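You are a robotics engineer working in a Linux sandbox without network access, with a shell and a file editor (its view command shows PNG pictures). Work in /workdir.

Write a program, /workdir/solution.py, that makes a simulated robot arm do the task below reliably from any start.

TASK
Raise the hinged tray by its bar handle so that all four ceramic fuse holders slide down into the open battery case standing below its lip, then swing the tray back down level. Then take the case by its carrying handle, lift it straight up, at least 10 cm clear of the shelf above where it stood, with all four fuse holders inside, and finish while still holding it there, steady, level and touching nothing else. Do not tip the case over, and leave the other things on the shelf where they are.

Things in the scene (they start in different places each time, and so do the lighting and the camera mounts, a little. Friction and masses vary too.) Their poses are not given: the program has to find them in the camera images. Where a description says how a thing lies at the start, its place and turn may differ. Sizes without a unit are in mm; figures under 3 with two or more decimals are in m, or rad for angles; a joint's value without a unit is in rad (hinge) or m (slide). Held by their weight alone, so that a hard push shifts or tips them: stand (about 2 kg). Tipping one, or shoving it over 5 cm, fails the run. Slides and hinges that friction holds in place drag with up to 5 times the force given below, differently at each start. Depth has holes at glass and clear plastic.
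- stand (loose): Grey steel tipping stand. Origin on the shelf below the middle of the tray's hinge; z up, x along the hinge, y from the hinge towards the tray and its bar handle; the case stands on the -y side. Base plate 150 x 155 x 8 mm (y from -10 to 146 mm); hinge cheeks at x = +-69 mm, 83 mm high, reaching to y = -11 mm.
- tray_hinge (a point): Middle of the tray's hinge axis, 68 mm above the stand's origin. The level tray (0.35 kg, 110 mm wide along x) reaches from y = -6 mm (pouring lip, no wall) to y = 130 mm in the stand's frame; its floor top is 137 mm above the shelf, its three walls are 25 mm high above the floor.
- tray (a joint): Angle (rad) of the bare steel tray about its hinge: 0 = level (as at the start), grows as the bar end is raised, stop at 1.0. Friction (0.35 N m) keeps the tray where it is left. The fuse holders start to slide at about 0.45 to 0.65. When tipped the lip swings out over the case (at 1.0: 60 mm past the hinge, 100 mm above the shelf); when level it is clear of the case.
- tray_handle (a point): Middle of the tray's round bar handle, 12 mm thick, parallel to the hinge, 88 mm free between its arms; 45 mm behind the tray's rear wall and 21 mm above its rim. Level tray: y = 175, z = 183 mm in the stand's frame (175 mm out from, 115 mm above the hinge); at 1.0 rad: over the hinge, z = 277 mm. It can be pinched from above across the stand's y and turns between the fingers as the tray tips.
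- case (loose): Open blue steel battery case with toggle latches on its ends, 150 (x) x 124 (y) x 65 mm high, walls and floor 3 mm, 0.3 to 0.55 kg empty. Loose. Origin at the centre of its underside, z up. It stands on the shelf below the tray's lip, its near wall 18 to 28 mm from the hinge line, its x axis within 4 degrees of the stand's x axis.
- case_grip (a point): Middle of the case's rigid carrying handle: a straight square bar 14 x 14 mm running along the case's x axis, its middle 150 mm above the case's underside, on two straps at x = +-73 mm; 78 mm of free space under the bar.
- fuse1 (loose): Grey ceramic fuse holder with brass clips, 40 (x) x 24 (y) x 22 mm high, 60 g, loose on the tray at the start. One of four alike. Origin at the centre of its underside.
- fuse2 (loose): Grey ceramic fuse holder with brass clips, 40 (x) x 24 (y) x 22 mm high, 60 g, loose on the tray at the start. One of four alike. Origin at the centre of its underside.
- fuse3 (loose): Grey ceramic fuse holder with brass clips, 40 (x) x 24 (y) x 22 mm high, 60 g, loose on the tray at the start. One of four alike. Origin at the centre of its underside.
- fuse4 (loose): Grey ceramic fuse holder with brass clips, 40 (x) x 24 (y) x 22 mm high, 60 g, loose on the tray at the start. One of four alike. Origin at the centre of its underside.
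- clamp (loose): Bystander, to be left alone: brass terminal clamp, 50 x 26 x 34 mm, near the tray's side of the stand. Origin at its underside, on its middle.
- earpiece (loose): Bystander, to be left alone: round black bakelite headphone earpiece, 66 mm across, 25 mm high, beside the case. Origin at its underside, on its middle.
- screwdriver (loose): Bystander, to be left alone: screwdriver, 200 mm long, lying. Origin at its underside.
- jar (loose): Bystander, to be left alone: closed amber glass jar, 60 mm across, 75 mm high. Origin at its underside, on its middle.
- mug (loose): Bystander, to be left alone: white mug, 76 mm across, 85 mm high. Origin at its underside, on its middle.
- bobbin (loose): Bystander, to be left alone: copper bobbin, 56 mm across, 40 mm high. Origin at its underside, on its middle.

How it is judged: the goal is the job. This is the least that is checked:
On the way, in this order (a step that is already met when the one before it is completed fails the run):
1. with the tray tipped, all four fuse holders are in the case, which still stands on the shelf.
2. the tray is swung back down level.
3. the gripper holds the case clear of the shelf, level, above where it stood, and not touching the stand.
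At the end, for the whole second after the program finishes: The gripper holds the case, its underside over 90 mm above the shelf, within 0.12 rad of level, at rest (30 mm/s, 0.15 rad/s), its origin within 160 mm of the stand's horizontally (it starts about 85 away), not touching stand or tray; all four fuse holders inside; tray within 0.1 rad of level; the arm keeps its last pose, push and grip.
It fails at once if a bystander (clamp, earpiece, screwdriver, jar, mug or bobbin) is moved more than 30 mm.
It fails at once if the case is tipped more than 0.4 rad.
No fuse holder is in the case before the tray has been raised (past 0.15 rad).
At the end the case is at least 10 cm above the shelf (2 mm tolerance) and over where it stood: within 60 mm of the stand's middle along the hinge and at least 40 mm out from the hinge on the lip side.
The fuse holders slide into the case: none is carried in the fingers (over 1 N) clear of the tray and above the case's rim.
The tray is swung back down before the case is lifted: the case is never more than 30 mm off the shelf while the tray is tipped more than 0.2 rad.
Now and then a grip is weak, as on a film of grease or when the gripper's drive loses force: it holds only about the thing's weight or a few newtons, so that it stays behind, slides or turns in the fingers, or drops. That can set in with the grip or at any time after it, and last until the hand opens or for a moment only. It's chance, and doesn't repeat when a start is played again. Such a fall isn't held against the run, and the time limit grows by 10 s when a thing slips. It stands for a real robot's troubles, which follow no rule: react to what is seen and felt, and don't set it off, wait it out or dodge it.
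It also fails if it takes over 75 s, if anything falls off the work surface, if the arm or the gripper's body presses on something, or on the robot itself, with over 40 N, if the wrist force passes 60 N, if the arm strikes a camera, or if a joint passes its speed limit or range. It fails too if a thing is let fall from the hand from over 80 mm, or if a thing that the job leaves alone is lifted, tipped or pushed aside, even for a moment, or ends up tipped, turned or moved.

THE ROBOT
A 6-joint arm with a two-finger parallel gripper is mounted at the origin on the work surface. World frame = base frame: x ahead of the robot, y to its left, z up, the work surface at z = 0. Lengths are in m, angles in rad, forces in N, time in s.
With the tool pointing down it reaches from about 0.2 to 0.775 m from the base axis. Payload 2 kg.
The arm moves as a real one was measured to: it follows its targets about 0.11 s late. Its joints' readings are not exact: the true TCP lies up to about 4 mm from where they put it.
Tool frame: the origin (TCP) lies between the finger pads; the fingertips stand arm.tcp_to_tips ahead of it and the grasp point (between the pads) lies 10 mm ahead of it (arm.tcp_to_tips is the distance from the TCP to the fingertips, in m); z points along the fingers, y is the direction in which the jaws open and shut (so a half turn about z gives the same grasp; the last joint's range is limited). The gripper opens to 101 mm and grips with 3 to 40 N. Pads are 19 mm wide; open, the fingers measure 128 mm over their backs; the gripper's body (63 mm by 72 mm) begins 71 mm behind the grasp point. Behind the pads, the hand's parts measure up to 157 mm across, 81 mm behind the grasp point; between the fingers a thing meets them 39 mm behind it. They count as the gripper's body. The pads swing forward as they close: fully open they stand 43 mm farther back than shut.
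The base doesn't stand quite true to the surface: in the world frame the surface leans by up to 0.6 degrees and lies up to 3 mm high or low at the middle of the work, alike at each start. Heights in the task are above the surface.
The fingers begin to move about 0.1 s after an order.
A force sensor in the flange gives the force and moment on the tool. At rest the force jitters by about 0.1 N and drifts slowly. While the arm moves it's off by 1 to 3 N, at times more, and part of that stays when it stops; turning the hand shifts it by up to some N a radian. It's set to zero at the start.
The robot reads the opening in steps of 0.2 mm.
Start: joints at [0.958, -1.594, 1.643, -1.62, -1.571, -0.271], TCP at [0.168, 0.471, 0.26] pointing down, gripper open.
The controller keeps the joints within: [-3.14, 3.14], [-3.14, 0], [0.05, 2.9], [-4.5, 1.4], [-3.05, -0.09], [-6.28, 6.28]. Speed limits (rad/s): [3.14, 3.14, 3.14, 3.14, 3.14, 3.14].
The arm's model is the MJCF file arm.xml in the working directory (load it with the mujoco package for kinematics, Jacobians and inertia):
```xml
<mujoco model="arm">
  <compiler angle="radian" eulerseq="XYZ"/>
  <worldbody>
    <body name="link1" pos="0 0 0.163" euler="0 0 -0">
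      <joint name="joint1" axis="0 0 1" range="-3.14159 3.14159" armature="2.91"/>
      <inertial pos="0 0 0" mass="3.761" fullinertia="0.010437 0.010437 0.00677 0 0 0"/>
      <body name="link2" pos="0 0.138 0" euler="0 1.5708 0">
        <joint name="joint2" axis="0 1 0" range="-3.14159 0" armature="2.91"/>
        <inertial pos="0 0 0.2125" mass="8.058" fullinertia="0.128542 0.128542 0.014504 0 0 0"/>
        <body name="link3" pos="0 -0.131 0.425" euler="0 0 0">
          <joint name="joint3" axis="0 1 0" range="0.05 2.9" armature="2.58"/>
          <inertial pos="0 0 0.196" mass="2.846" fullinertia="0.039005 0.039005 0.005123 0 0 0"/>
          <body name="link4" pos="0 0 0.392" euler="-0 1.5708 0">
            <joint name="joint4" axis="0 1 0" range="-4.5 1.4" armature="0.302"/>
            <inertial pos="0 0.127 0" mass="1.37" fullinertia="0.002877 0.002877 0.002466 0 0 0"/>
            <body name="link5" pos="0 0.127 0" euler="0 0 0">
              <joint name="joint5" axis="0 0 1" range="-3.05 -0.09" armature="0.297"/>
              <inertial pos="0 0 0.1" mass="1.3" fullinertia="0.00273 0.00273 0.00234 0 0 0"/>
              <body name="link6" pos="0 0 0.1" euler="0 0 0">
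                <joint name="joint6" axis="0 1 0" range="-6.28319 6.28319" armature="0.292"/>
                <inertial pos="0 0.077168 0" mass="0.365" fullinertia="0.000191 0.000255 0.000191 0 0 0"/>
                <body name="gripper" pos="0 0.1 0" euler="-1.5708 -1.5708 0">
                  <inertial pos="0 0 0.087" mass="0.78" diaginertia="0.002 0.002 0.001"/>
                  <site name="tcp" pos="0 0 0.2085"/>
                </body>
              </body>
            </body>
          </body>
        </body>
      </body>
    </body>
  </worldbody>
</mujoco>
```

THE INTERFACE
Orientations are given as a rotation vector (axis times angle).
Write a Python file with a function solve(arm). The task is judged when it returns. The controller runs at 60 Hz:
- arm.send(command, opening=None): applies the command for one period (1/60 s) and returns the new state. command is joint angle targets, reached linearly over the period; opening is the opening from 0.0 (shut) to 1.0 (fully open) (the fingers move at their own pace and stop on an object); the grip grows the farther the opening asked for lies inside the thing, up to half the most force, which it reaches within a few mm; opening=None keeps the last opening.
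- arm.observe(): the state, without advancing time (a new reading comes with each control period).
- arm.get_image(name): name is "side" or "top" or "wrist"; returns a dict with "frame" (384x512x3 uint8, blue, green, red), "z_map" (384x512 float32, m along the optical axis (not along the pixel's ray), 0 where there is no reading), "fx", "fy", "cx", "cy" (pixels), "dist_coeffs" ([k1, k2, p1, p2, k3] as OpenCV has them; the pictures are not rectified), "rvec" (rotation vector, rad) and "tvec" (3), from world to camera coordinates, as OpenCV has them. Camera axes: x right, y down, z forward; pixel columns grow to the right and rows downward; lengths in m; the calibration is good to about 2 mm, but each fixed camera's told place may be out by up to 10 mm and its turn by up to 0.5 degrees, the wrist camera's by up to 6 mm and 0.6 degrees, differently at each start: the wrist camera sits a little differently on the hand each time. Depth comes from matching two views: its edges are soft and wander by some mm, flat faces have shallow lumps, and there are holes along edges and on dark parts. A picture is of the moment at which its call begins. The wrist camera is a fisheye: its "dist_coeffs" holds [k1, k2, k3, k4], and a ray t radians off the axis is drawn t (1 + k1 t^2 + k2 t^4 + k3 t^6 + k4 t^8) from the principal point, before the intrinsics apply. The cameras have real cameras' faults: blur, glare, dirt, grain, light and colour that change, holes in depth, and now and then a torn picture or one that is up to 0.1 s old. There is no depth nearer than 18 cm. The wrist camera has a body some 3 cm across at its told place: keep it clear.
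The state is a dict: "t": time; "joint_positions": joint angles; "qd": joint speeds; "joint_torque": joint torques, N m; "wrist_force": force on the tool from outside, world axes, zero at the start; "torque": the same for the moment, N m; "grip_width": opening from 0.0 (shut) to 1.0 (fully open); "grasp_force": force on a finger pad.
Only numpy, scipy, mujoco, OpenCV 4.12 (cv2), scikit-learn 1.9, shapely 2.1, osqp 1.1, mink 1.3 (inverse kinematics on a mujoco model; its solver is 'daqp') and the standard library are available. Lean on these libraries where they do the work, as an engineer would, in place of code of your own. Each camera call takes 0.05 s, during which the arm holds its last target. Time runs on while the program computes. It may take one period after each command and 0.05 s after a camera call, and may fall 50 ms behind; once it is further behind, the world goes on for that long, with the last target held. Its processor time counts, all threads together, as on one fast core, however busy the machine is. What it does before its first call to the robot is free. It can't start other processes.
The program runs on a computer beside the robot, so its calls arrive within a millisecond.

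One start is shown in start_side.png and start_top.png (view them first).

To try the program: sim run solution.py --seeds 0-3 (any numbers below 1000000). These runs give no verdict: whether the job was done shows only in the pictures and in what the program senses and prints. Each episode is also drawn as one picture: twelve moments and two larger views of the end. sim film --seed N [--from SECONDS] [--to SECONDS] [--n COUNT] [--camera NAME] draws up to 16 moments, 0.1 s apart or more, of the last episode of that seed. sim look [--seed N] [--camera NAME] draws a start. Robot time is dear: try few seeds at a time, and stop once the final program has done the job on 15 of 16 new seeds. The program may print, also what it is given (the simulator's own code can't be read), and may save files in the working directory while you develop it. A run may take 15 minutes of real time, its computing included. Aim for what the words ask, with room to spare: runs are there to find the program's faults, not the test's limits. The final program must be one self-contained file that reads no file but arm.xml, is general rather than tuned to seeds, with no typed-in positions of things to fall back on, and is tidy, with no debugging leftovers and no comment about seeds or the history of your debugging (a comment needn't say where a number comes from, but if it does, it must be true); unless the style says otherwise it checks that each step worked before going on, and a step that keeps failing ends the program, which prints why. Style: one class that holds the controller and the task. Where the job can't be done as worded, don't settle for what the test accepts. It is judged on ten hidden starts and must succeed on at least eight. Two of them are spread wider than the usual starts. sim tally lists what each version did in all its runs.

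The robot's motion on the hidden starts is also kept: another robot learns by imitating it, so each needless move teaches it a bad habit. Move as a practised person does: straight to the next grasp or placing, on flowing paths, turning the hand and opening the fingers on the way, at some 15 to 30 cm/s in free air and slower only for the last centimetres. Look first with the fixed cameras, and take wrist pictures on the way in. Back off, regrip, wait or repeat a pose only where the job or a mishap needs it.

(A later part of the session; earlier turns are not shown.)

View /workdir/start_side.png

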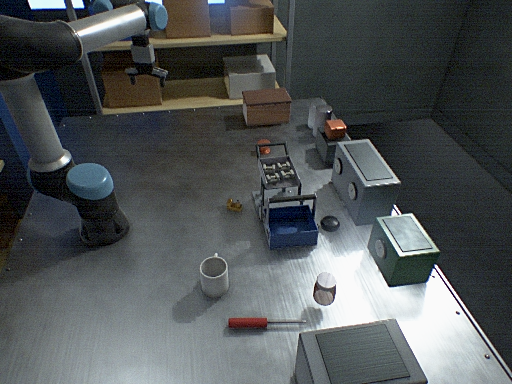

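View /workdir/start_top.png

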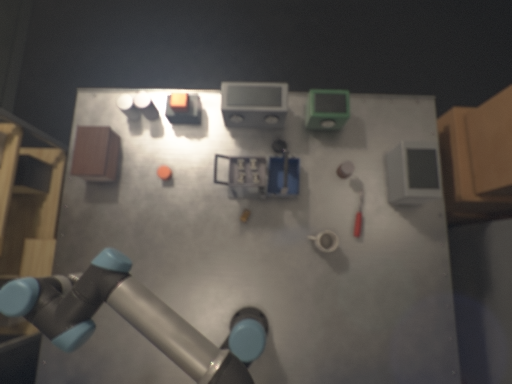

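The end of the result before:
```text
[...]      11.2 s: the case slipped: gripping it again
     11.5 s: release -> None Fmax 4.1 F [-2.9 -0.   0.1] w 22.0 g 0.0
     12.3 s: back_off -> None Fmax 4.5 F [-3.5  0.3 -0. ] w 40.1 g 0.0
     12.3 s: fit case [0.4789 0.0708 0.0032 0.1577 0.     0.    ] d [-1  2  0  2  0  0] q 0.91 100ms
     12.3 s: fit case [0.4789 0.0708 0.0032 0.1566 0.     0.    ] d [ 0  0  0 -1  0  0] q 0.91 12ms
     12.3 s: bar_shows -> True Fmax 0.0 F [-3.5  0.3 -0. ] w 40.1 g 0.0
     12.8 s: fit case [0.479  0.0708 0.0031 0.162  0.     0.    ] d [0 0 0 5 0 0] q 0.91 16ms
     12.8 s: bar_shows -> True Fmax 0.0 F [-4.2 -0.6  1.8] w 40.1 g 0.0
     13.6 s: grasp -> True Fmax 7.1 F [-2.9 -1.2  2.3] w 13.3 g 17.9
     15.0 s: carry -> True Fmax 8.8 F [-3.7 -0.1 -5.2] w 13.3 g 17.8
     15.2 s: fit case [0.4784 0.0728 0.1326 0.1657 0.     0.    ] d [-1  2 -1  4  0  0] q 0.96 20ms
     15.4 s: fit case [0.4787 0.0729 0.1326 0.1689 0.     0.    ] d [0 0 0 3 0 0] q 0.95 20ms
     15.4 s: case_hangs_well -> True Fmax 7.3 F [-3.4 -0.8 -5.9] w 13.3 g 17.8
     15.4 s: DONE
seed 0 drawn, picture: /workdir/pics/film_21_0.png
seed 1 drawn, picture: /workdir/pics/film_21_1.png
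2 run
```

```bash
cd /workdir; cat > tr.py <<'E'
import sys,glob,pickle,numpy as np,mujoco
m=mujoco.MjModel.from_xml_path('arm.xml');D=mujoco.MjData(m)
def fk(q):
    D.qpos[:]=q;mujoco.mj_kinematics(m,D);return D.site_xpos[0]-[0,0,.01]
def load(i): return pickle.load(open(sorted(glob.glob('data/r_*'))[i],'rb'))
if __name__=='__main__':
    d=load(int(sys.argv[1]));t0,t1,k=float(sys.argv[2]),float(sys.argv[3]),int(sys.argv[4])
    st=[p['stand'] for p in d['pics'] if p['stand'] is not None][1];c,s=np.cos(st[3]),np.sin(st[3]);R=np.array([[c,-s,0],[s,c,0],[0,0,1]])
    L=d['log'];i0=next(i for i,l in enumerate(L) if l[1]==0);F0=np.mean([l[2]['wrist_force'] for l in L[i0:i0+12]],0);print(st.round(3),F0)
    np.set_printoptions(suppress=True,formatter={'float':'{:6.1f}'.format})
    for i in range(0,len(L)-k,k):
        h,o,x,ph=L[i]
        if t0<=x['t']<=t1:
            p=(fk(x['joint_positions'])-st[:3])@R;F=(np.mean([l[2]['wrist_force'] for l in L[i:i+k]],0)-F0)@R;al=np.arctan2(p[2]-.068,p[1])
            v=(fk(L[i+1][2]['joint_positions'])-fk(x['joint_positions']))/(L[i+1][2]['t']-x['t'])
            print('%.2f %-6s'%(x['t'],ph[:6]),(h[:3]-st[:3])@R*1e3,p*1e3,'v%4.0f th %.3f r %.1f F'%(1e3*np.linalg.norm(v),al-.5814,1e3*np.hypot(p[2]-.068,p[1])),F,'r %5.1f t %5.1f w %.1f g %.1f'%(F[1]*np.cos(al)+F[2]*np.sin(al),-F[1]*np.sin(al)+F[2]*np.cos(al),x['grip_width']*101,x['grasp_force']))
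E
python tr.py 0 1.9 7.2 4; python tr.py 1 1.9 6.3 4;python tr.py 1 10.4 11.4 2
```

View /workdir/pics/film_21_0.png

```text
[ 0.447 -0.049  0.006 -0.601 -0.003] [ 4.07222411 -7.59416672 -0.36812824]
1.92 grasp  [ -91.8  201.9  262.7] [-121.2  206.9  261.5] v 281 th 0.171 r 283.3 F [   0.6    1.8    0.1] r   1.4 t  -1.1 w 40.1 g 0.0
1.98 grasp  [ -73.4  199.0  263.5] [-102.8  204.0  262.3] v 280 th 0.180 r 281.7 F [  -0.5    0.7    0.2] r   0.7 t  -0.3 w 40.1 g 0.0
2.05 grasp  [ -54.9  196.1  264.1] [ -84.4  201.0  263.1] v 280 th 0.189 r 280.2 F [  -0.2    0.2    0.2] r   0.3 t   0.0 w 40.1 g 0.0
2.12 grasp  [ -36.7  193.2  262.2] [ -65.9  198.1  263.7] v 281 th 0.198 r 278.5 F [  -0.4   -1.1    0.7] r  -0.3 t   1.3 w 40.1 g 0.0
2.23 bar_sh [ -21.2  188.1  257.6] [ -38.7  193.5  261.7] v 159 th 0.205 r 273.8 F [  -1.3    1.1    1.3] r   1.7 t   0.2 w 40.1 g 0.0
2.30 bar_sh [ -10.1  182.3  249.0] [ -27.8  190.4  259.2] v 198 th 0.206 r 269.9 F [  -0.9    0.9    1.5] r   1.7 t   0.4 w 40.1 g 0.0
2.37 bar_sh [  -3.5  178.5  236.9] [ -16.7  185.6  253.1] v 210 th 0.203 r 262.2 F [  -0.1   -0.6   -0.6] r  -0.8 t   0.0 w 40.1 g 0.0
2.48 bar_sh [  -0.5  176.6  224.2] [  -4.9  179.1  237.5] v 118 th 0.176 r 246.6 F [  -0.7   -1.1    0.6] r  -0.4 t   1.2 w 40.1 g 0.0
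2.55 bar_sh [   0.4  175.8  212.6] [  -1.9  177.7  229.5] v 152 th 0.156 r 240.1 F [   0.1   -0.4    0.7] r   0.2 t   0.8 w 40.1 g 0.0
2.62 bar_sh [   0.4  175.5  203.0] [  -0.3  176.5  219.1] v 161 th 0.127 r 232.4 F [  -0.1   -0.2   -0.1] r  -0.2 t   0.0 w 40.1 g 0.0
2.68 bar_sh [   0.4  175.4  195.4] [   0.2  175.8  208.9] v 139 th 0.094 r 225.3 F [  -0.7    0.3   -1.5] r  -0.7 t  -1.3 w 40.1 g 0.0
2.75 bar_sh [   0.4  175.3  189.8] [   0.3  175.5  200.3] v 112 th 0.064 r 219.8 F [  -0.1    0.7   -1.3] r  -0.2 t  -1.5 w 40.1 g 0.0
2.82 bar_sh [   0.4  175.3  186.1] [   0.3  175.4  193.5] v  84 th 0.040 r 215.7 F [  -0.2   -0.4    0.0] r  -0.3 t   0.3 w 40.1 g 0.0
2.88 bar_sh [   0.4  175.3  183.9] [   0.3  175.3  188.7] v  56 th 0.022 r 212.8 F [   0.2    0.3   -0.1] r   0.2 t  -0.2 w 40.1 g 0.0
2.95 bar_sh [   0.4  175.3  182.9] [   0.3  175.3  185.6] v  34 th 0.009 r 211.0 F [  -0.2    0.1    0.3] r   0.2 t   0.2 w 40.1 g 0.0
3.02 bar_sh [   0.4  175.3  182.7] [   0.3  175.3  183.8] v  18 th 0.003 r 210.1 F [   0.1    0.1   -0.3] r  -0.1 t  -0.2 w 32.9 g 0.0
3.08 bar_sh [   0.4  175.3  182.6] [   0.3  175.3  183.0] v   6 th -0.001 r 209.6 F [   0.3    0.6   -0.5] r   0.3 t  -0.7 w 24.4 g 0.0
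3.15 bar_sh [   0.4  175.3  182.6] [   0.3  175.3  182.7] v   2 th -0.002 r 209.5 F [  -0.3    0.5    1.2] r   1.1 t   0.7 w 15.9 g 0.0
3.22 swing  [   0.4  175.3  182.6] [   0.4  175.5  182.9] v   1 th -0.002 r 209.7 F [  -0.7    0.4    2.5] r   1.7 t   1.8 w 10.7 g 17.6
3.28 swing  [   0.4  175.0  183.0] [   0.4  175.4  182.9] v   1 th -0.002 r 209.7 F [  -0.2    1.3    0.6] r   1.4 t  -0.2 w 10.7 g 17.6
3.35 swing  [   0.4  173.9  184.8] [   0.3  175.3  183.0] v   7 th -0.001 r 209.7 F [   0.4    3.4   -5.3] r  -0.1 t  -6.3 w 10.7 g 17.4
3.42 swing  [   0.4  171.2  188.6] [   0.0  174.6  183.7] v  35 th 0.004 r 209.4 F [  -1.1    3.7   -6.4] r  -0.5 t  -7.4 w 10.7 g 17.6
3.48 swing  [   0.4  166.8  194.5] [  -0.1  172.6  186.3] v  72 th 0.019 r 209.3 F [  -0.8    4.8   -7.8] r  -0.4 t  -9.1 w 10.7 g 17.6
3.55 swing  [   0.4  160.8  201.9] [  -0.1  169.2  190.9] v 109 th 0.047 r 209.1 F [  -0.5    3.4   -8.0] r  -2.0 t  -8.4 w 10.7 g 17.7
3.62 swing  [   0.4  153.7  209.7] [  -0.0  164.2  197.3] v 139 th 0.085 r 209.0 F [  -1.1    3.3   -8.1] r  -2.5 t  -8.4 w 10.7 g 17.7
3.68 swing  [   0.5  146.2  217.2] [   0.1  157.9  204.6] v 153 th 0.132 r 208.8 F [  -0.6    3.6   -7.0] r  -1.9 t  -7.7 w 10.7 g 17.7
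3.75 swing  [   0.5  138.2  224.3] [   0.1  150.8  212.2] v 158 th 0.182 r 208.6 F [  -0.3    3.3   -6.4] r  -2.0 t  -7.0 w 10.7 g 17.7
3.82 swing  [   0.5  129.9  231.0] [   0.2  143.1  219.5] v 160 th 0.232 r 208.4 F [   0.1    4.0   -6.6] r  -2.0 t  -7.4 w 10.7 g 17.7
3.88 swing  [   0.5  121.3  237.3] [   0.2  135.1  226.4] v 159 th 0.283 r 208.2 F [  -0.7    4.0   -7.6] r  -3.2 t  -7.9 w 10.7 g 17.7
3.95 swing  [   0.6  112.3  243.1] [   0.3  126.7  233.0] v 160 th 0.335 r 208.0 F [  -1.5    4.0   -6.6] r  -2.8 t  -7.2 w 10.7 g 17.7
4.02 swing  [   0.6  103.1  248.4] [   0.3  117.9  239.1] v 160 th 0.386 r 207.8 F [  -1.4    4.4   -5.3] r  -1.9 t  -6.6 w 10.7 g 17.6
4.08 swing  [   0.6   93.6  253.3] [   0.4  108.9  244.7] v 159 th 0.437 r 207.6 F [   0.3    3.8   -4.6] r  -1.9 t  -5.7 w 10.7 g 17.7
4.15 swing  [   0.6   83.9  257.8] [   0.4   99.7  250.0] v 160 th 0.488 r 207.5 F [  -0.4    4.3   -3.3] r  -0.8 t  -5.3 w 10.7 g 17.9
4.22 swing  [   0.7   74.0  261.8] [   0.5   90.1  254.8] v 161 th 0.540 r 207.4 F [   0.1    4.0   -2.4] r  -0.5 t  -4.6 w 10.7 g 17.8
4.28 swing  [   0.7   64.0  265.3] [   0.6   80.4  259.1] v 160 th 0.591 r 207.3 F [  -0.8    5.2   -2.4] r  -0.2 t  -5.8 w 10.7 g 17.9
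4.35 swing  [   0.7   53.9  268.3] [   0.6   70.4  263.0] v 161 th 0.643 r 207.3 F [  -1.2    3.7   -5.0] r  -3.5 t  -5.2 w 10.7 g 17.8
4.42 swing  [   0.8   44.3  270.7] [   0.6   60.2  266.1] v 158 th 0.694 r 207.1 F [  -1.1    2.9   -7.8] r  -6.6 t  -5.1 w 10.5 g 17.8
4.48 swing  [   0.8   35.8  272.1] [   0.5   50.4  268.6] v 143 th 0.743 r 206.8 F [  -0.9    4.5   -5.0] r  -3.8 t  -5.6 w 10.5 g 18.3
4.55 swing  [   0.8   28.8  273.0] [   0.7   41.6  270.8] v 124 th 0.787 r 207.0 F [  -0.2    6.1   -2.0] r  -0.8 t  -6.3 w 10.5 g 18.6
4.62 swing  [   0.8   23.6  273.6] [   0.8   34.0  272.3] v 103 th 0.824 r 207.1 F [  -0.2    5.4   -1.2] r  -0.4 t  -5.5 w 10.5 g 18.8
4.68 swing  [   0.8   20.2  274.0] [   0.8   27.8  273.2] v  78 th 0.855 r 207.1 F [   0.1    4.1   -2.8] r  -2.2 t  -4.4 w 10.5 g 18.5
4.75 swing  [   0.8   18.4  274.2] [   0.7   23.3  273.6] v  54 th 0.877 r 206.9 F [  -0.2    2.6   -8.0] r  -7.7 t  -3.5 w 10.5 g 18.2
4.82 swing  [   0.8   17.7  274.1] [   0.5   20.3  273.5] v  33 th 0.891 r 206.5 F [  -0.0    1.7  -12.7] r -12.5 t  -3.0 w 10.5 g 18.0
4.88 swing  [   0.8   17.6  273.6] [   0.4   18.5  273.2] v  14 th 0.899 r 206.0 F [  -1.1    2.4   -9.0] r  -8.8 t  -3.2 w 10.5 g 18.8
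4.95 swing  [   0.8   17.6  273.6] [   0.4   18.2  273.2] v   2 th 0.901 r 206.0 F [  -1.9    4.2   -7.0] r  -6.6 t  -4.8 w 10.5 g 19.1
5.02 swing  [   0.8   17.6  273.6] [   0.4   18.1  273.2] v   1 th 0.901 r 205.9 F [  -2.0    4.1   -6.4] r  -6.0 t  -4.7 w 10.5 g 19.2
5.08 swing  [   0.8   17.6  273.6] [   0.4   18.1  273.2] v   0 th 0.902 r 205.9 F [  -2.0    4.2   -6.2] r  -5.8 t  -4.7 w 10.5 g 19.2
5.15 swing  [   0.8   17.6  273.6] [   0.4   18.0  273.1] v   0 th 0.902 r 205.9 F [  -2.0    4.2   -6.3] r  -5.9 t  -4.8 w 10.5 g 19.2
5.32 swing  [   0.8   17.6  273.5] [   0.4   18.0  273.2] v   0 th 0.902 r 205.9 F [  -2.1    4.2   -5.4] r  -5.0 t  -4.7 w 10.5 g 19.2
5.38 swing  [   0.8   18.3  273.2] [   0.4   18.1  273.1] v   4 th 0.901 r 205.9 F [  -3.0    2.9   -3.3] r  -3.0 t  -3.1 w 10.5 g 19.4
5.45 swing  [   0.8   21.0  272.8] [   0.4   18.4  273.0] v   7 th 0.900 r 205.9 F [  -3.9   -4.0    0.3] r  -0.1 t   4.0 w 10.5 g 19.8
5.52 swing  [   0.8   26.3  272.2] [   0.6   19.6  272.9] v  43 th 0.894 r 205.8 F [  -0.8   -6.2   -1.2] r  -1.8 t   6.1 w 10.5 g 19.7
5.58 swing  [   0.8   34.2  271.0] [   0.8   23.3  272.3] v  81 th 0.876 r 205.6 F [  -1.6   -6.2   -1.0] r  -1.7 t   6.1 w 10.5 g 19.7
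5.65 swing  [   0.8   43.9  269.0] [   0.9   29.7  271.4] v 118 th 0.845 r 205.6 F [  -0.3   -5.4    1.6] r   0.8 t   5.6 w 10.5 g 19.9
5.72 swing  [   0.7   54.2  266.5] [   1.0   38.1  270.1] v 144 th 0.803 r 205.6 F [   0.4   -5.6    3.0] r   1.9 t   6.1 w 10.5 g 20.0
5.78 swing  [   0.7   64.4  263.4] [   1.0   47.8  268.0] v 153 th 0.755 r 205.6 F [   0.1   -5.7    3.3] r   1.9 t   6.3 w 10.5 g 20.1
5.85 swing  [   0.7   74.5  259.8] [   1.0   57.8  265.3] v 159 th 0.704 r 205.6 F [   0.3   -6.2    4.3] r   2.4 t   7.1 w 10.5 g 20.4
5.92 swing  [   0.6   84.3  255.7] [   1.0   67.9  262.0] v 160 th 0.653 r 205.6 F [   0.7   -4.9    3.7] r   1.9 t   5.8 w 10.5 g 19.9
5.98 swing  [   0.6   93.9  251.1] [   1.0   77.8  258.2] v 159 th 0.601 r 205.5 F [  -0.5   -4.3    2.9] r   1.1 t   5.1 w 10.5 g 19.7
6.05 swing  [   0.6  103.3  246.0] [   0.9   87.5  253.9] v 160 th 0.549 r 205.4 F [  -1.0   -4.6    2.8] r   0.5 t   5.4 w 10.5 g 19.7
6.12 swing  [   0.6  112.4  240.5] [   0.9   97.1  249.1] v 161 th 0.497 r 205.4 F [  -0.8   -5.5    2.8] r  -0.2 t   6.2 w 10.5 g 19.4
6.18 swing  [   0.5  121.2  234.4] [   0.8  106.3  243.8] v 160 th 0.445 r 205.4 F [  -0.3   -6.1    2.9] r  -0.7 t   6.7 w 10.5 g 19.2
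6.25 swing  [   0.5  129.7  227.9] [   0.8  115.3  238.0] v 159 th 0.393 r 205.4 F [  -1.4   -6.4    2.5] r  -1.5 t   6.7 w 10.5 g 19.2
6.32 swing  [   0.5  137.8  221.0] [   0.8  124.0  231.8] v 160 th 0.342 r 205.4 F [  -0.7   -6.1    3.1] r  -1.2 t   6.7 w 10.5 g 19.1
6.38 swing  [   0.5  145.4  213.6] [   0.8  132.3  225.1] v 160 th 0.290 r 205.4 F [  -1.1   -5.9    2.0] r  -2.3 t   5.8 w 10.5 g 18.9
6.45 swing  [   0.4  152.6  206.0] [   0.7  140.2  218.0] v 159 th 0.238 r 205.3 F [  -1.2   -6.1    2.3] r  -2.5 t   6.0 w 10.5 g 18.6
6.52 swing  [   0.4  158.7  198.6] [   0.7  147.6  210.5] v 154 th 0.187 r 205.2 F [  -0.9   -6.7    1.9] r  -3.5 t   6.0 w 10.5 g 18.5
6.58 swing  [   0.4  163.7  192.0] [   0.6  154.2  203.1] v 140 th 0.138 r 205.0 F [  -0.7   -5.3    2.1] r  -2.6 t   5.1 w 10.5 g 18.4
6.65 swing  [   0.4  167.4  186.6] [   0.6  159.8  196.2] v 121 th 0.094 r 204.9 F [   0.9   -4.2    2.2] r  -1.9 t   4.4 w 10.5 g 18.3
6.72 swing  [   0.4  170.0  182.7] [   0.6  164.3  190.1] v  95 th 0.058 r 204.7 F [  -5.7   -3.9   27.2] r  13.1 t  24.2 w 10.5 g 18.2
6.78 swing  [   0.4  171.6  180.2] [   1.0  168.8  187.3] v  65 th 0.034 r 206.7 F [ -11.4    2.4   49.4] r  30.5 t  39.0 w 10.5 g 22.9
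6.85 releas [   0.4  172.0  179.9] [   1.3  172.1  185.9] v  36 th 0.019 r 208.6 F [ -10.3    4.7   52.1] r  33.3 t  40.3 w 10.5 g 23.7
6.92 releas [   0.4  172.0  179.9] [   1.4  173.3  184.8] v  73 th 0.012 r 209.0 F [  -0.5   -5.6    8.2] r  -0.1 t   9.9 w 11.9 g 2.5
6.98 releas [   0.4  172.0  179.9] [   0.7  171.5  181.3] v  21 th 0.003 r 205.5 F [  -0.3   -3.6    3.3] r  -1.2 t   4.8 w 19.8 g 3.6
7.05 releas [   0.4  172.0  180.0] [   0.4  171.8  180.3] v   8 th -0.003 r 205.2 F [  -0.6   -0.3   -0.0] r  -0.3 t   0.2 w 28.2 g 0.0
7.12 releas [   0.4  172.0  181.9] [   0.3  171.9  180.1] v   6 th -0.004 r 205.2 F [  -0.8   -0.1    0.2] r   0.1 t   0.3 w 36.7 g 0.0
7.18 releas [   0.4  172.0  186.9] [   0.3  171.9  181.1] v  35 th 0.001 r 205.8 F [  -0.9    0.6   -0.9] r  -0.0 t  -1.1 w 39.9 g 0.0
[ 0.468  0.168  0.003  0.149 -0.003] [-3.60249041  0.22903379 -0.60825752]
1.95 bar_sh [  -0.6  174.7  186.2] [  -0.6  174.9  193.9] v  84 th 0.042 r 215.5 F [   0.4    0.3    0.6] r   0.6 t   0.3 w 40.1 g 0.0
2.02 bar_sh [  -0.6  174.7  184.0] [  -0.7  174.8  188.9] v  57 th 0.024 r 212.5 F [   0.1    0.0    0.1] r   0.1 t   0.1 w 40.1 g 0.0
2.08 bar_sh [  -0.6  174.7  183.0] [  -0.7  174.7  185.7] v  34 th 0.011 r 210.7 F [   0.0   -0.1    0.0] r  -0.0 t   0.0 w 40.1 g 0.0
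2.15 bar_sh [  -0.6  174.7  182.7] [  -0.7  174.7  183.9] v  18 th 0.004 r 209.7 F [  -0.1   -0.0   -0.4] r  -0.2 t  -0.4 w 32.9 g 0.0
2.22 bar_sh [  -0.6  174.7  182.7] [  -0.7  174.7  183.1] v   6 th 0.001 r 209.2 F [   0.3   -0.4    0.2] r  -0.3 t   0.4 w 24.4 g 0.0
2.28 bar_sh [  -0.6  174.7  182.7] [  -0.7  174.7  182.8] v   2 th -0.000 r 209.0 F [  -0.6   -1.7    3.0] r   0.2 t   3.4 w 15.9 g 0.0
2.35 swing  [  -0.6  174.7  182.7] [  -0.6  174.5  182.9] v   1 th 0.001 r 209.0 F [  -1.5   -1.9    3.5] r   0.4 t   4.0 w 10.9 g 17.3
2.42 swing  [  -0.6  174.5  183.1] [  -0.6  174.5  182.9] v   1 th 0.001 r 209.0 F [  -0.9   -1.1    1.9] r   0.1 t   2.2 w 10.9 g 17.3
2.48 swing  [  -0.6  173.3  184.8] [  -0.7  174.4  183.0] v   7 th 0.002 r 208.9 F [   0.5    2.3   -5.0] r  -0.8 t  -5.4 w 10.9 g 17.3
2.55 swing  [  -0.6  170.6  188.7] [  -0.9  173.9  183.7] v  33 th 0.006 r 208.9 F [   0.5    3.7   -6.2] r  -0.3 t  -7.2 w 10.7 g 17.7
2.62 swing  [  -0.6  166.3  194.6] [  -1.0  172.1  186.3] v  72 th 0.021 r 208.9 F [   0.5    4.1   -5.1] r   0.5 t  -6.5 w 10.7 g 17.7
2.68 swing  [  -0.5  160.4  202.0] [  -1.0  168.8  191.0] v 109 th 0.048 r 208.9 F [  -0.4    3.8   -5.5] r  -0.2 t  -6.7 w 10.7 g 17.7
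2.75 swing  [  -0.5  153.4  210.0] [  -1.0  163.9  197.4] v 139 th 0.087 r 208.8 F [  -0.5    4.1   -4.6] r   0.4 t  -6.2 w 10.7 g 17.7
2.82 swing  [  -0.4  145.9  217.6] [  -0.9  157.7  204.8] v 155 th 0.133 r 208.8 F [  -0.3    3.8   -5.1] r  -0.5 t  -6.4 w 10.7 g 17.6
2.88 swing  [  -0.4  138.1  224.9] [  -0.8  150.6  212.5] v 158 th 0.183 r 208.7 F [  -1.3    3.9   -5.1] r  -0.7 t  -6.4 w 10.7 g 17.6
2.95 swing  [  -0.3  130.0  231.7] [  -0.7  143.1  220.0] v 159 th 0.234 r 208.7 F [  -1.5    3.7   -5.2] r  -1.2 t  -6.3 w 10.7 g 17.6
3.02 swing  [  -0.2  121.4  238.1] [  -0.6  135.2  227.0] v 160 th 0.285 r 208.7 F [  -0.3    3.7   -5.3] r  -1.7 t  -6.3 w 10.7 g 17.6
3.08 swing  [  -0.2  112.6  244.1] [  -0.5  126.9  233.7] v 159 th 0.336 r 208.7 F [  -0.5    4.0   -4.7] r  -1.3 t  -6.0 w 10.7 g 17.6
3.15 swing  [  -0.1  103.5  249.6] [  -0.4  118.3  240.0] v 159 th 0.387 r 208.7 F [  -0.1    4.2   -4.4] r  -1.2 t  -5.9 w 10.7 g 17.5
3.22 swing  [  -0.0   94.1  254.7] [  -0.3  109.4  245.8] v 161 th 0.438 r 208.8 F [   0.2    4.9   -4.7] r  -1.5 t  -6.6 w 10.7 g 17.5
3.28 swing  [   0.1   84.5  259.3] [  -0.2  100.2  251.2] v 160 th 0.489 r 208.8 F [  -0.8    4.5   -4.8] r  -2.1 t  -6.2 w 10.7 g 17.5
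3.35 swing  [   0.1   74.6  263.3] [  -0.2   90.6  256.0] v 160 th 0.540 r 208.7 F [  -1.1    3.0   -4.2] r  -2.4 t  -4.5 w 10.7 g 17.5
3.42 swing  [   0.2   64.5  266.9] [  -0.1   80.8  260.4] v 161 th 0.592 r 208.7 F [   0.3    4.1   -2.2] r  -0.4 t  -4.6 w 10.7 g 17.9
3.48 swing  [   0.3   54.4  269.9] [   0.1   70.9  264.3] v 160 th 0.643 r 208.7 F [  -0.8    4.2   -4.2] r  -2.5 t  -5.4 w 10.7 g 17.6
3.55 swing  [   0.4   44.9  272.2] [   0.1   60.9  267.6] v 156 th 0.693 r 208.7 F [  -0.3    3.6   -5.5] r  -4.2 t  -5.1 w 10.7 g 17.5
3.62 swing  [   0.4   36.4  273.9] [   0.2   51.1  270.3] v 146 th 0.742 r 208.6 F [  -0.0    3.3   -5.2] r  -4.2 t  -4.5 w 10.7 g 17.7
3.68 swing  [   0.5   29.4  274.8] [   0.3   42.1  272.3] v 125 th 0.786 r 208.6 F [   0.3    3.8   -4.5] r  -3.6 t  -4.6 w 10.7 g 17.6
3.75 swing  [   0.5   24.2  275.4] [   0.4   34.5  273.8] v 101 th 0.823 r 208.6 F [   0.8    5.1   -1.8] r  -1.0 t  -5.3 w 10.7 g 17.9
3.82 swing  [   0.5   20.8  275.7] [   0.4   28.4  274.7] v  77 th 0.853 r 208.7 F [  -0.3    5.1   -0.6] r   0.1 t  -5.2 w 10.7 g 18.1
3.88 swing  [   0.6   19.0  275.9] [   0.5   24.0  275.4] v  51 th 0.874 r 208.8 F [  -0.7    5.1    0.3] r   0.9 t  -5.0 w 10.7 g 18.3
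3.95 swing  [   0.6   18.4  276.0] [   0.5   21.2  275.7] v  28 th 0.888 r 208.8 F [  -0.5    5.3   -0.4] r   0.1 t  -5.3 w 10.7 g 18.0
4.02 swing  [   0.6   18.3  276.0] [   0.5   19.8  275.8] v  12 th 0.895 r 208.8 F [  -0.2    5.6   -0.4] r   0.2 t  -5.6 w 10.7 g 18.0
4.08 swing  [   0.6   18.3  276.0] [   0.5   19.2  275.9] v   4 th 0.897 r 208.8 F [  -0.1    5.8   -0.4] r   0.2 t  -5.8 w 10.7 g 18.1
4.15 swing  [   0.6   18.3  276.0] [   0.5   19.0  275.9] v   1 th 0.898 r 208.8 F [  -0.0    5.7   -0.3] r   0.2 t  -5.7 w 10.7 g 18.1
4.22 swing  [   0.6   18.3  276.0] [   0.5   19.0  275.9] v   1 th 0.898 r 208.8 F [  -0.1    5.6   -0.2] r   0.3 t  -5.6 w 10.7 g 18.1
4.28 swing  [   0.6   18.3  276.0] [   0.5   19.0  275.9] v   0 th 0.898 r 208.8 F [  -0.1    5.8   -0.3] r   0.2 t  -5.8 w 10.7 g 18.1
4.45 swing  [   0.6   18.3  276.0] [   0.5   19.0  275.9] v   0 th 0.898 r 208.8 F [  -0.0    5.8   -0.2] r   0.3 t  -5.8 w 10.7 g 18.1
4.52 swing  [   0.6   19.1  275.9] [   0.5   19.1  275.9] v   3 th 0.898 r 208.8 F [  -0.1    4.7   -0.1] r   0.3 t  -4.7 w 10.7 g 18.1
4.58 swing  [   0.5   21.7  275.6] [   0.5   19.3  275.9] v   7 th 0.897 r 208.8 F [  -0.7   -2.1    1.1] r   0.9 t   2.2 w 10.7 g 18.2
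4.65 swing  [   0.5   27.0  275.0] [   0.5   20.4  275.7] v  41 th 0.892 r 208.7 F [  -0.0   -5.6   -2.3] r  -2.9 t   5.3 w 10.7 g 17.9
4.72 swing  [   0.4   34.9  273.8] [   0.5   24.1  275.1] v  81 th 0.874 r 208.5 F [   0.7   -5.8   -2.0] r  -2.6 t   5.5 w 10.7 g 17.8
4.78 swing  [   0.4   44.6  271.9] [   0.5   30.3  274.2] v 117 th 0.843 r 208.4 F [   0.4   -6.2   -2.0] r  -2.9 t   5.8 w 10.7 g 17.8
4.85 swing  [   0.3   54.9  269.3] [   0.5   38.7  272.6] v 145 th 0.802 r 208.2 F [   0.0   -4.9    2.9] r   1.9 t   5.4 w 10.7 g 18.1
4.92 swing  [   0.2   65.2  266.2] [   0.6   48.5  270.8] v 154 th 0.755 r 208.5 F [  -0.6   -5.6    3.1] r   1.7 t   6.2 w 10.7 g 18.4
4.98 swing  [   0.1   75.2  262.6] [   0.6   58.5  268.1] v 158 th 0.705 r 208.5 F [  -0.6   -5.6    3.9] r   2.2 t   6.5 w 10.7 g 18.3
5.05 swing  [   0.0   85.0  258.5] [   0.5   68.5  264.8] v 159 th 0.654 r 208.4 F [  -0.3   -4.9    2.4] r   0.6 t   5.4 w 10.7 g 18.1
5.12 swing  [  -0.0   94.7  253.9] [   0.4   78.5  261.0] v 161 th 0.603 r 208.3 F [   0.4   -5.1    2.4] r   0.3 t   5.6 w 10.7 g 17.9
5.18 swing  [  -0.1  104.0  248.8] [   0.3   88.2  256.6] v 160 th 0.552 r 208.3 F [   0.3   -4.4    2.6] r   0.5 t   5.1 w 10.7 g 17.8
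5.25 swing  [  -0.2  113.1  243.3] [   0.2   97.7  251.8] v 159 th 0.501 r 208.2 F [  -0.3   -5.3    1.4] r  -1.2 t   5.3 w 10.7 g 17.7
5.32 swing  [  -0.2  122.0  237.2] [   0.1  107.0  246.6] v 161 th 0.450 r 208.2 F [  -0.7   -5.6    2.2] r  -1.0 t   6.0 w 10.7 g 17.5
5.38 swing  [  -0.3  130.4  230.8] [   0.0  116.0  240.8] v 159 th 0.398 r 208.1 F [  -0.4   -5.5    0.8] r  -2.4 t   5.0 w 10.7 g 17.3
5.45 swing  [  -0.4  138.6  223.9] [  -0.0  124.7  234.6] v 160 th 0.347 r 208.1 F [  -0.1   -5.0    1.8] r  -1.6 t   5.1 w 10.7 g 17.2
5.52 swing  [  -0.4  146.4  216.6] [  -0.1  133.0  228.0] v 161 th 0.296 r 208.1 F [   1.1   -5.1    3.0] r  -0.9 t   5.8 w 10.7 g 17.1
5.58 swing  [  -0.5  153.6  209.1] [  -0.1  141.0  221.0] v 159 th 0.245 r 208.0 F [  -0.0   -4.5    2.1] r  -1.5 t   4.7 w 10.7 g 17.1
5.65 swing  [  -0.5  160.0  201.9] [  -0.2  148.5  213.6] v 154 th 0.194 r 208.0 F [   0.3   -5.1    1.3] r  -2.7 t   4.5 w 10.7 g 17.1
5.72 swing  [  -0.6  165.1  195.5] [  -0.3  155.3  206.4] v 142 th 0.146 r 208.0 F [   0.1   -4.0    1.7] r  -1.9 t   3.9 w 10.7 g 17.0
5.78 swing  [  -0.6  169.1  190.3] [  -0.4  161.1  199.6] v 121 th 0.103 r 208.0 F [   0.4   -4.8    1.5] r  -2.8 t   4.2 w 10.7 g 17.1
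5.85 swing  [  -0.6  171.8  186.4] [  -0.4  165.8  193.7] v  96 th 0.067 r 208.0 F [  -0.5   -4.6    4.2] r  -1.1 t   6.1 w 10.7 g 17.1
5.92 swing  [  -0.6  173.5  184.0] [  -0.4  169.2  189.3] v  62 th 0.041 r 208.2 F [  -8.6   -1.1   34.5] r  19.2 t  28.7 w 10.7 g 20.1
5.98 swing  [  -0.6  174.6  182.9] [   0.2  172.6  188.2] v  40 th 0.027 r 210.3 F [ -11.2    1.3   46.2] r  27.5 t  37.1 w 10.7 g 21.6
6.05 releas [  -0.6  174.6  182.9] [   0.4  174.6  187.4] v  20 th 0.018 r 211.6 F [  -7.9    1.3   39.9] r  23.6 t  32.2 w 10.7 g 22.4
6.12 releas [  -0.6  174.6  182.9] [   0.2  174.9  186.3] v  64 th 0.013 r 211.1 F [   0.6   -6.5    6.5] r  -1.7 t   9.0 w 13.7 g 3.3
6.18 releas [  -0.6  174.6  182.9] [  -0.3  174.1  184.0] v  26 th 0.006 r 209.2 F [  -0.4    0.4    0.7] r   0.7 t   0.4 w 22.0 g 0.0
6.25 releas [  -0.6  174.6  183.7] [  -0.7  174.5  183.2] v   2 th 0.002 r 209.1 F [  -0.5    0.4    0.6] r   0.6 t   0.3 w 30.6 g 0.0
[ 0.468  0.168  0.003  0.149 -0.003] [-3.60249041  0.22903379 -0.60825752]
10.42 bar_sh [  -3.4 -100.3  150.8] [  -3.5 -100.2  154.7] v  47 th 1.847 r 132.5 F [   0.2    0.0    0.8] r   0.5 t  -0.6 w 40.1 g 0.0
10.45 bar_sh [  -3.4 -100.3  150.4] [  -3.5 -100.3  153.2] v  35 th 1.856 r 131.6 F [   0.7    0.1    1.2] r   0.7 t  -1.0 w 40.1 g 0.0
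10.48 bar_sh [  -3.4 -100.3  150.2] [  -3.5 -100.3  152.1] v  23 th 1.862 r 130.9 F [   1.1    0.1    1.0] r   0.6 t  -0.8 w 36.9 g 0.0
10.52 bar_sh [  -3.4 -100.3  150.1] [  -3.4 -100.3  151.4] v  19 th 1.867 r 130.4 F [   0.5   -0.1    0.3] r   0.2 t  -0.1 w 32.9 g 0.0
10.55 bar_sh [  -3.4 -100.3  150.1] [  -3.5 -100.3  150.8] v  12 th 1.870 r 130.1 F [   0.2    0.1   -0.0] r  -0.1 t  -0.0 w 28.6 g 0.0
10.58 bar_sh [  -3.4 -100.3  150.1] [  -3.5 -100.3  150.5] v   7 th 1.872 r 129.8 F [   0.7    0.0    0.2] r   0.1 t  -0.1 w 24.4 g 0.0
10.62 bar_sh [  -3.4 -100.3  150.1] [  -3.4 -100.3  150.3] v   4 th 1.873 r 129.7 F [   0.7    0.0    0.1] r   0.0 t  -0.1 w 20.0 g 0.0
10.65 bar_sh [  -3.4 -100.3  150.1] [  -3.4 -100.4  150.2] v  12 th 1.874 r 129.7 F [  -0.2   -5.4    4.5] r   7.0 t  -0.1 w 16.1 g 1.9
10.68 bar_sh [  -3.4 -100.3  150.1] [  -3.3 -100.5  150.3] v   4 th 1.874 r 129.9 F [  -0.0   -1.0    4.2] r   3.4 t  -2.6 w 13.3 g 17.9
10.72 carry  [  -3.4 -100.3  150.1] [  -3.3 -100.5  150.4] v   0 th 1.873 r 129.9 F [  -0.8   -1.0    4.9] r   3.9 t  -3.2 w 13.3 g 18.5
10.75 carry  [  -3.4 -100.3  150.2] [  -3.3 -100.5  150.4] v   1 th 1.873 r 129.9 F [  -0.4   -1.1    4.8] r   3.9 t  -3.1 w 13.3 g 18.6
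10.78 carry  [  -3.4 -100.3  150.5] [  -3.3 -100.5  150.4] v   1 th 1.873 r 129.9 F [   0.1   -1.0    3.2] r   2.8 t  -1.9 w 13.3 g 18.4
10.82 carry  [  -3.4 -100.3  151.2] [  -3.3 -100.5  150.4] v   3 th 1.873 r 129.9 F [   1.2   -1.0   -0.2] r   0.6 t   0.8 w 13.3 g 18.0
10.85 carry  [  -3.4 -100.3  152.2] [  -3.4 -100.4  150.5] v   7 th 1.872 r 129.9 F [   0.6   -0.2   -2.3] r  -1.3 t   1.9 w 13.3 g 17.5
10.88 carry  [  -3.4 -100.3  153.7] [  -3.5 -100.3  150.7] v  16 th 1.871 r 130.0 F [   1.0   -1.0   -1.6] r  -0.2 t   1.9 w 13.3 g 17.5
10.92 carry  [  -3.4 -100.3  155.7] [  -3.5 -100.3  151.4] v  28 th 1.867 r 130.5 F [   0.5   -0.8   -2.0] r  -0.6 t   2.0 w 13.3 g 17.4
10.95 carry  [  -3.4 -100.3  158.2] [  -3.6 -100.3  152.4] v  40 th 1.861 r 131.1 F [   0.3   -0.5   -1.3] r  -0.5 t   1.3 w 13.3 g 17.4
10.98 carry  [  -3.4 -100.3  161.2] [  -3.6 -100.3  153.9] v  55 th 1.852 r 132.1 F [   0.3   -1.5   -1.7] r   0.0 t   2.2 w 13.3 g 17.4
11.02 carry  [  -3.4 -100.3  164.7] [  -3.6 -100.4  155.8] v  69 th 1.841 r 133.3 F [  -0.0   -1.0   -1.6] r  -0.3 t   1.9 w 13.3 g 17.4
11.05 carry  [  -3.4 -100.3  168.7] [  -3.6 -100.4  158.2] v  83 th 1.828 r 135.0 F [  -0.6   -0.9   -1.3] r  -0.2 t   1.6 w 13.1 g 17.4
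11.08 carry  [  -3.4 -100.3  173.0] [  -3.6 -100.4  161.1] v  98 th 1.812 r 136.9 F [  -1.0   -1.1   -1.4] r  -0.1 t   1.8 w 13.1 g 17.4
11.12 carry  [  -3.4 -100.3  177.7] [  -3.6 -100.4  164.5] v 112 th 1.794 r 139.3 F [   0.1   -1.2   -2.1] r  -0.6 t   2.3 w 12.9 g 17.4
11.15 carry  [  -3.4 -100.3  182.6] [  -3.6 -100.4  168.3] v 123 th 1.775 r 141.9 F [   0.4   -1.6   -1.7] r  -0.0 t   2.3 w 12.7 g 17.4
11.18 carry  [  -3.4 -100.3  187.6] [  -3.5 -100.4  172.5] v 135 th 1.755 r 144.9 F [  -0.3   -3.3   -0.1] r   2.2 t   2.4 w 11.5 g 5.0
11.22 releas [  -3.4 -100.3  187.5] [  -3.4 -100.4  177.1] v 132 th 1.733 r 148.3 F [  -0.1    0.3    1.3] r   0.7 t  -1.2 w 4.6 g 0.0
11.25 releas [  -3.4 -100.3  187.5] [  -3.2 -100.4  181.2] v  97 th 1.715 r 151.3 F [   0.7   -0.1    1.8] r   1.4 t  -1.1 w 0.4 g 0.0
11.28 releas [  -3.4 -100.3  187.5] [  -3.1 -100.4  184.1] v  57 th 1.702 r 153.5 F [   0.3   -0.2    1.5] r   1.3 t  -0.9 w 0.0 g 0.0
11.32 releas [  -3.4 -100.3  187.5] [  -3.1 -100.4  185.8] v  31 th 1.695 r 154.8 F [   0.5    0.8    1.5] r   0.6 t  -1.6 w 1.2 g 0.0
11.35 releas [  -3.4 -100.3  187.5] [  -3.2 -100.4  186.7] v  15 th 1.691 r 155.4 F [   0.9    0.2    0.9] r   0.5 t  -0.7 w 5.2 g 0.0
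11.38 releas [  -3.4 -100.3  187.5] [  -3.2 -100.3  187.1] v   8 th 1.690 r 155.7 F [   0.9   -0.1    0.9] r   0.7 t  -0.5 w 9.3 g 0.0
```

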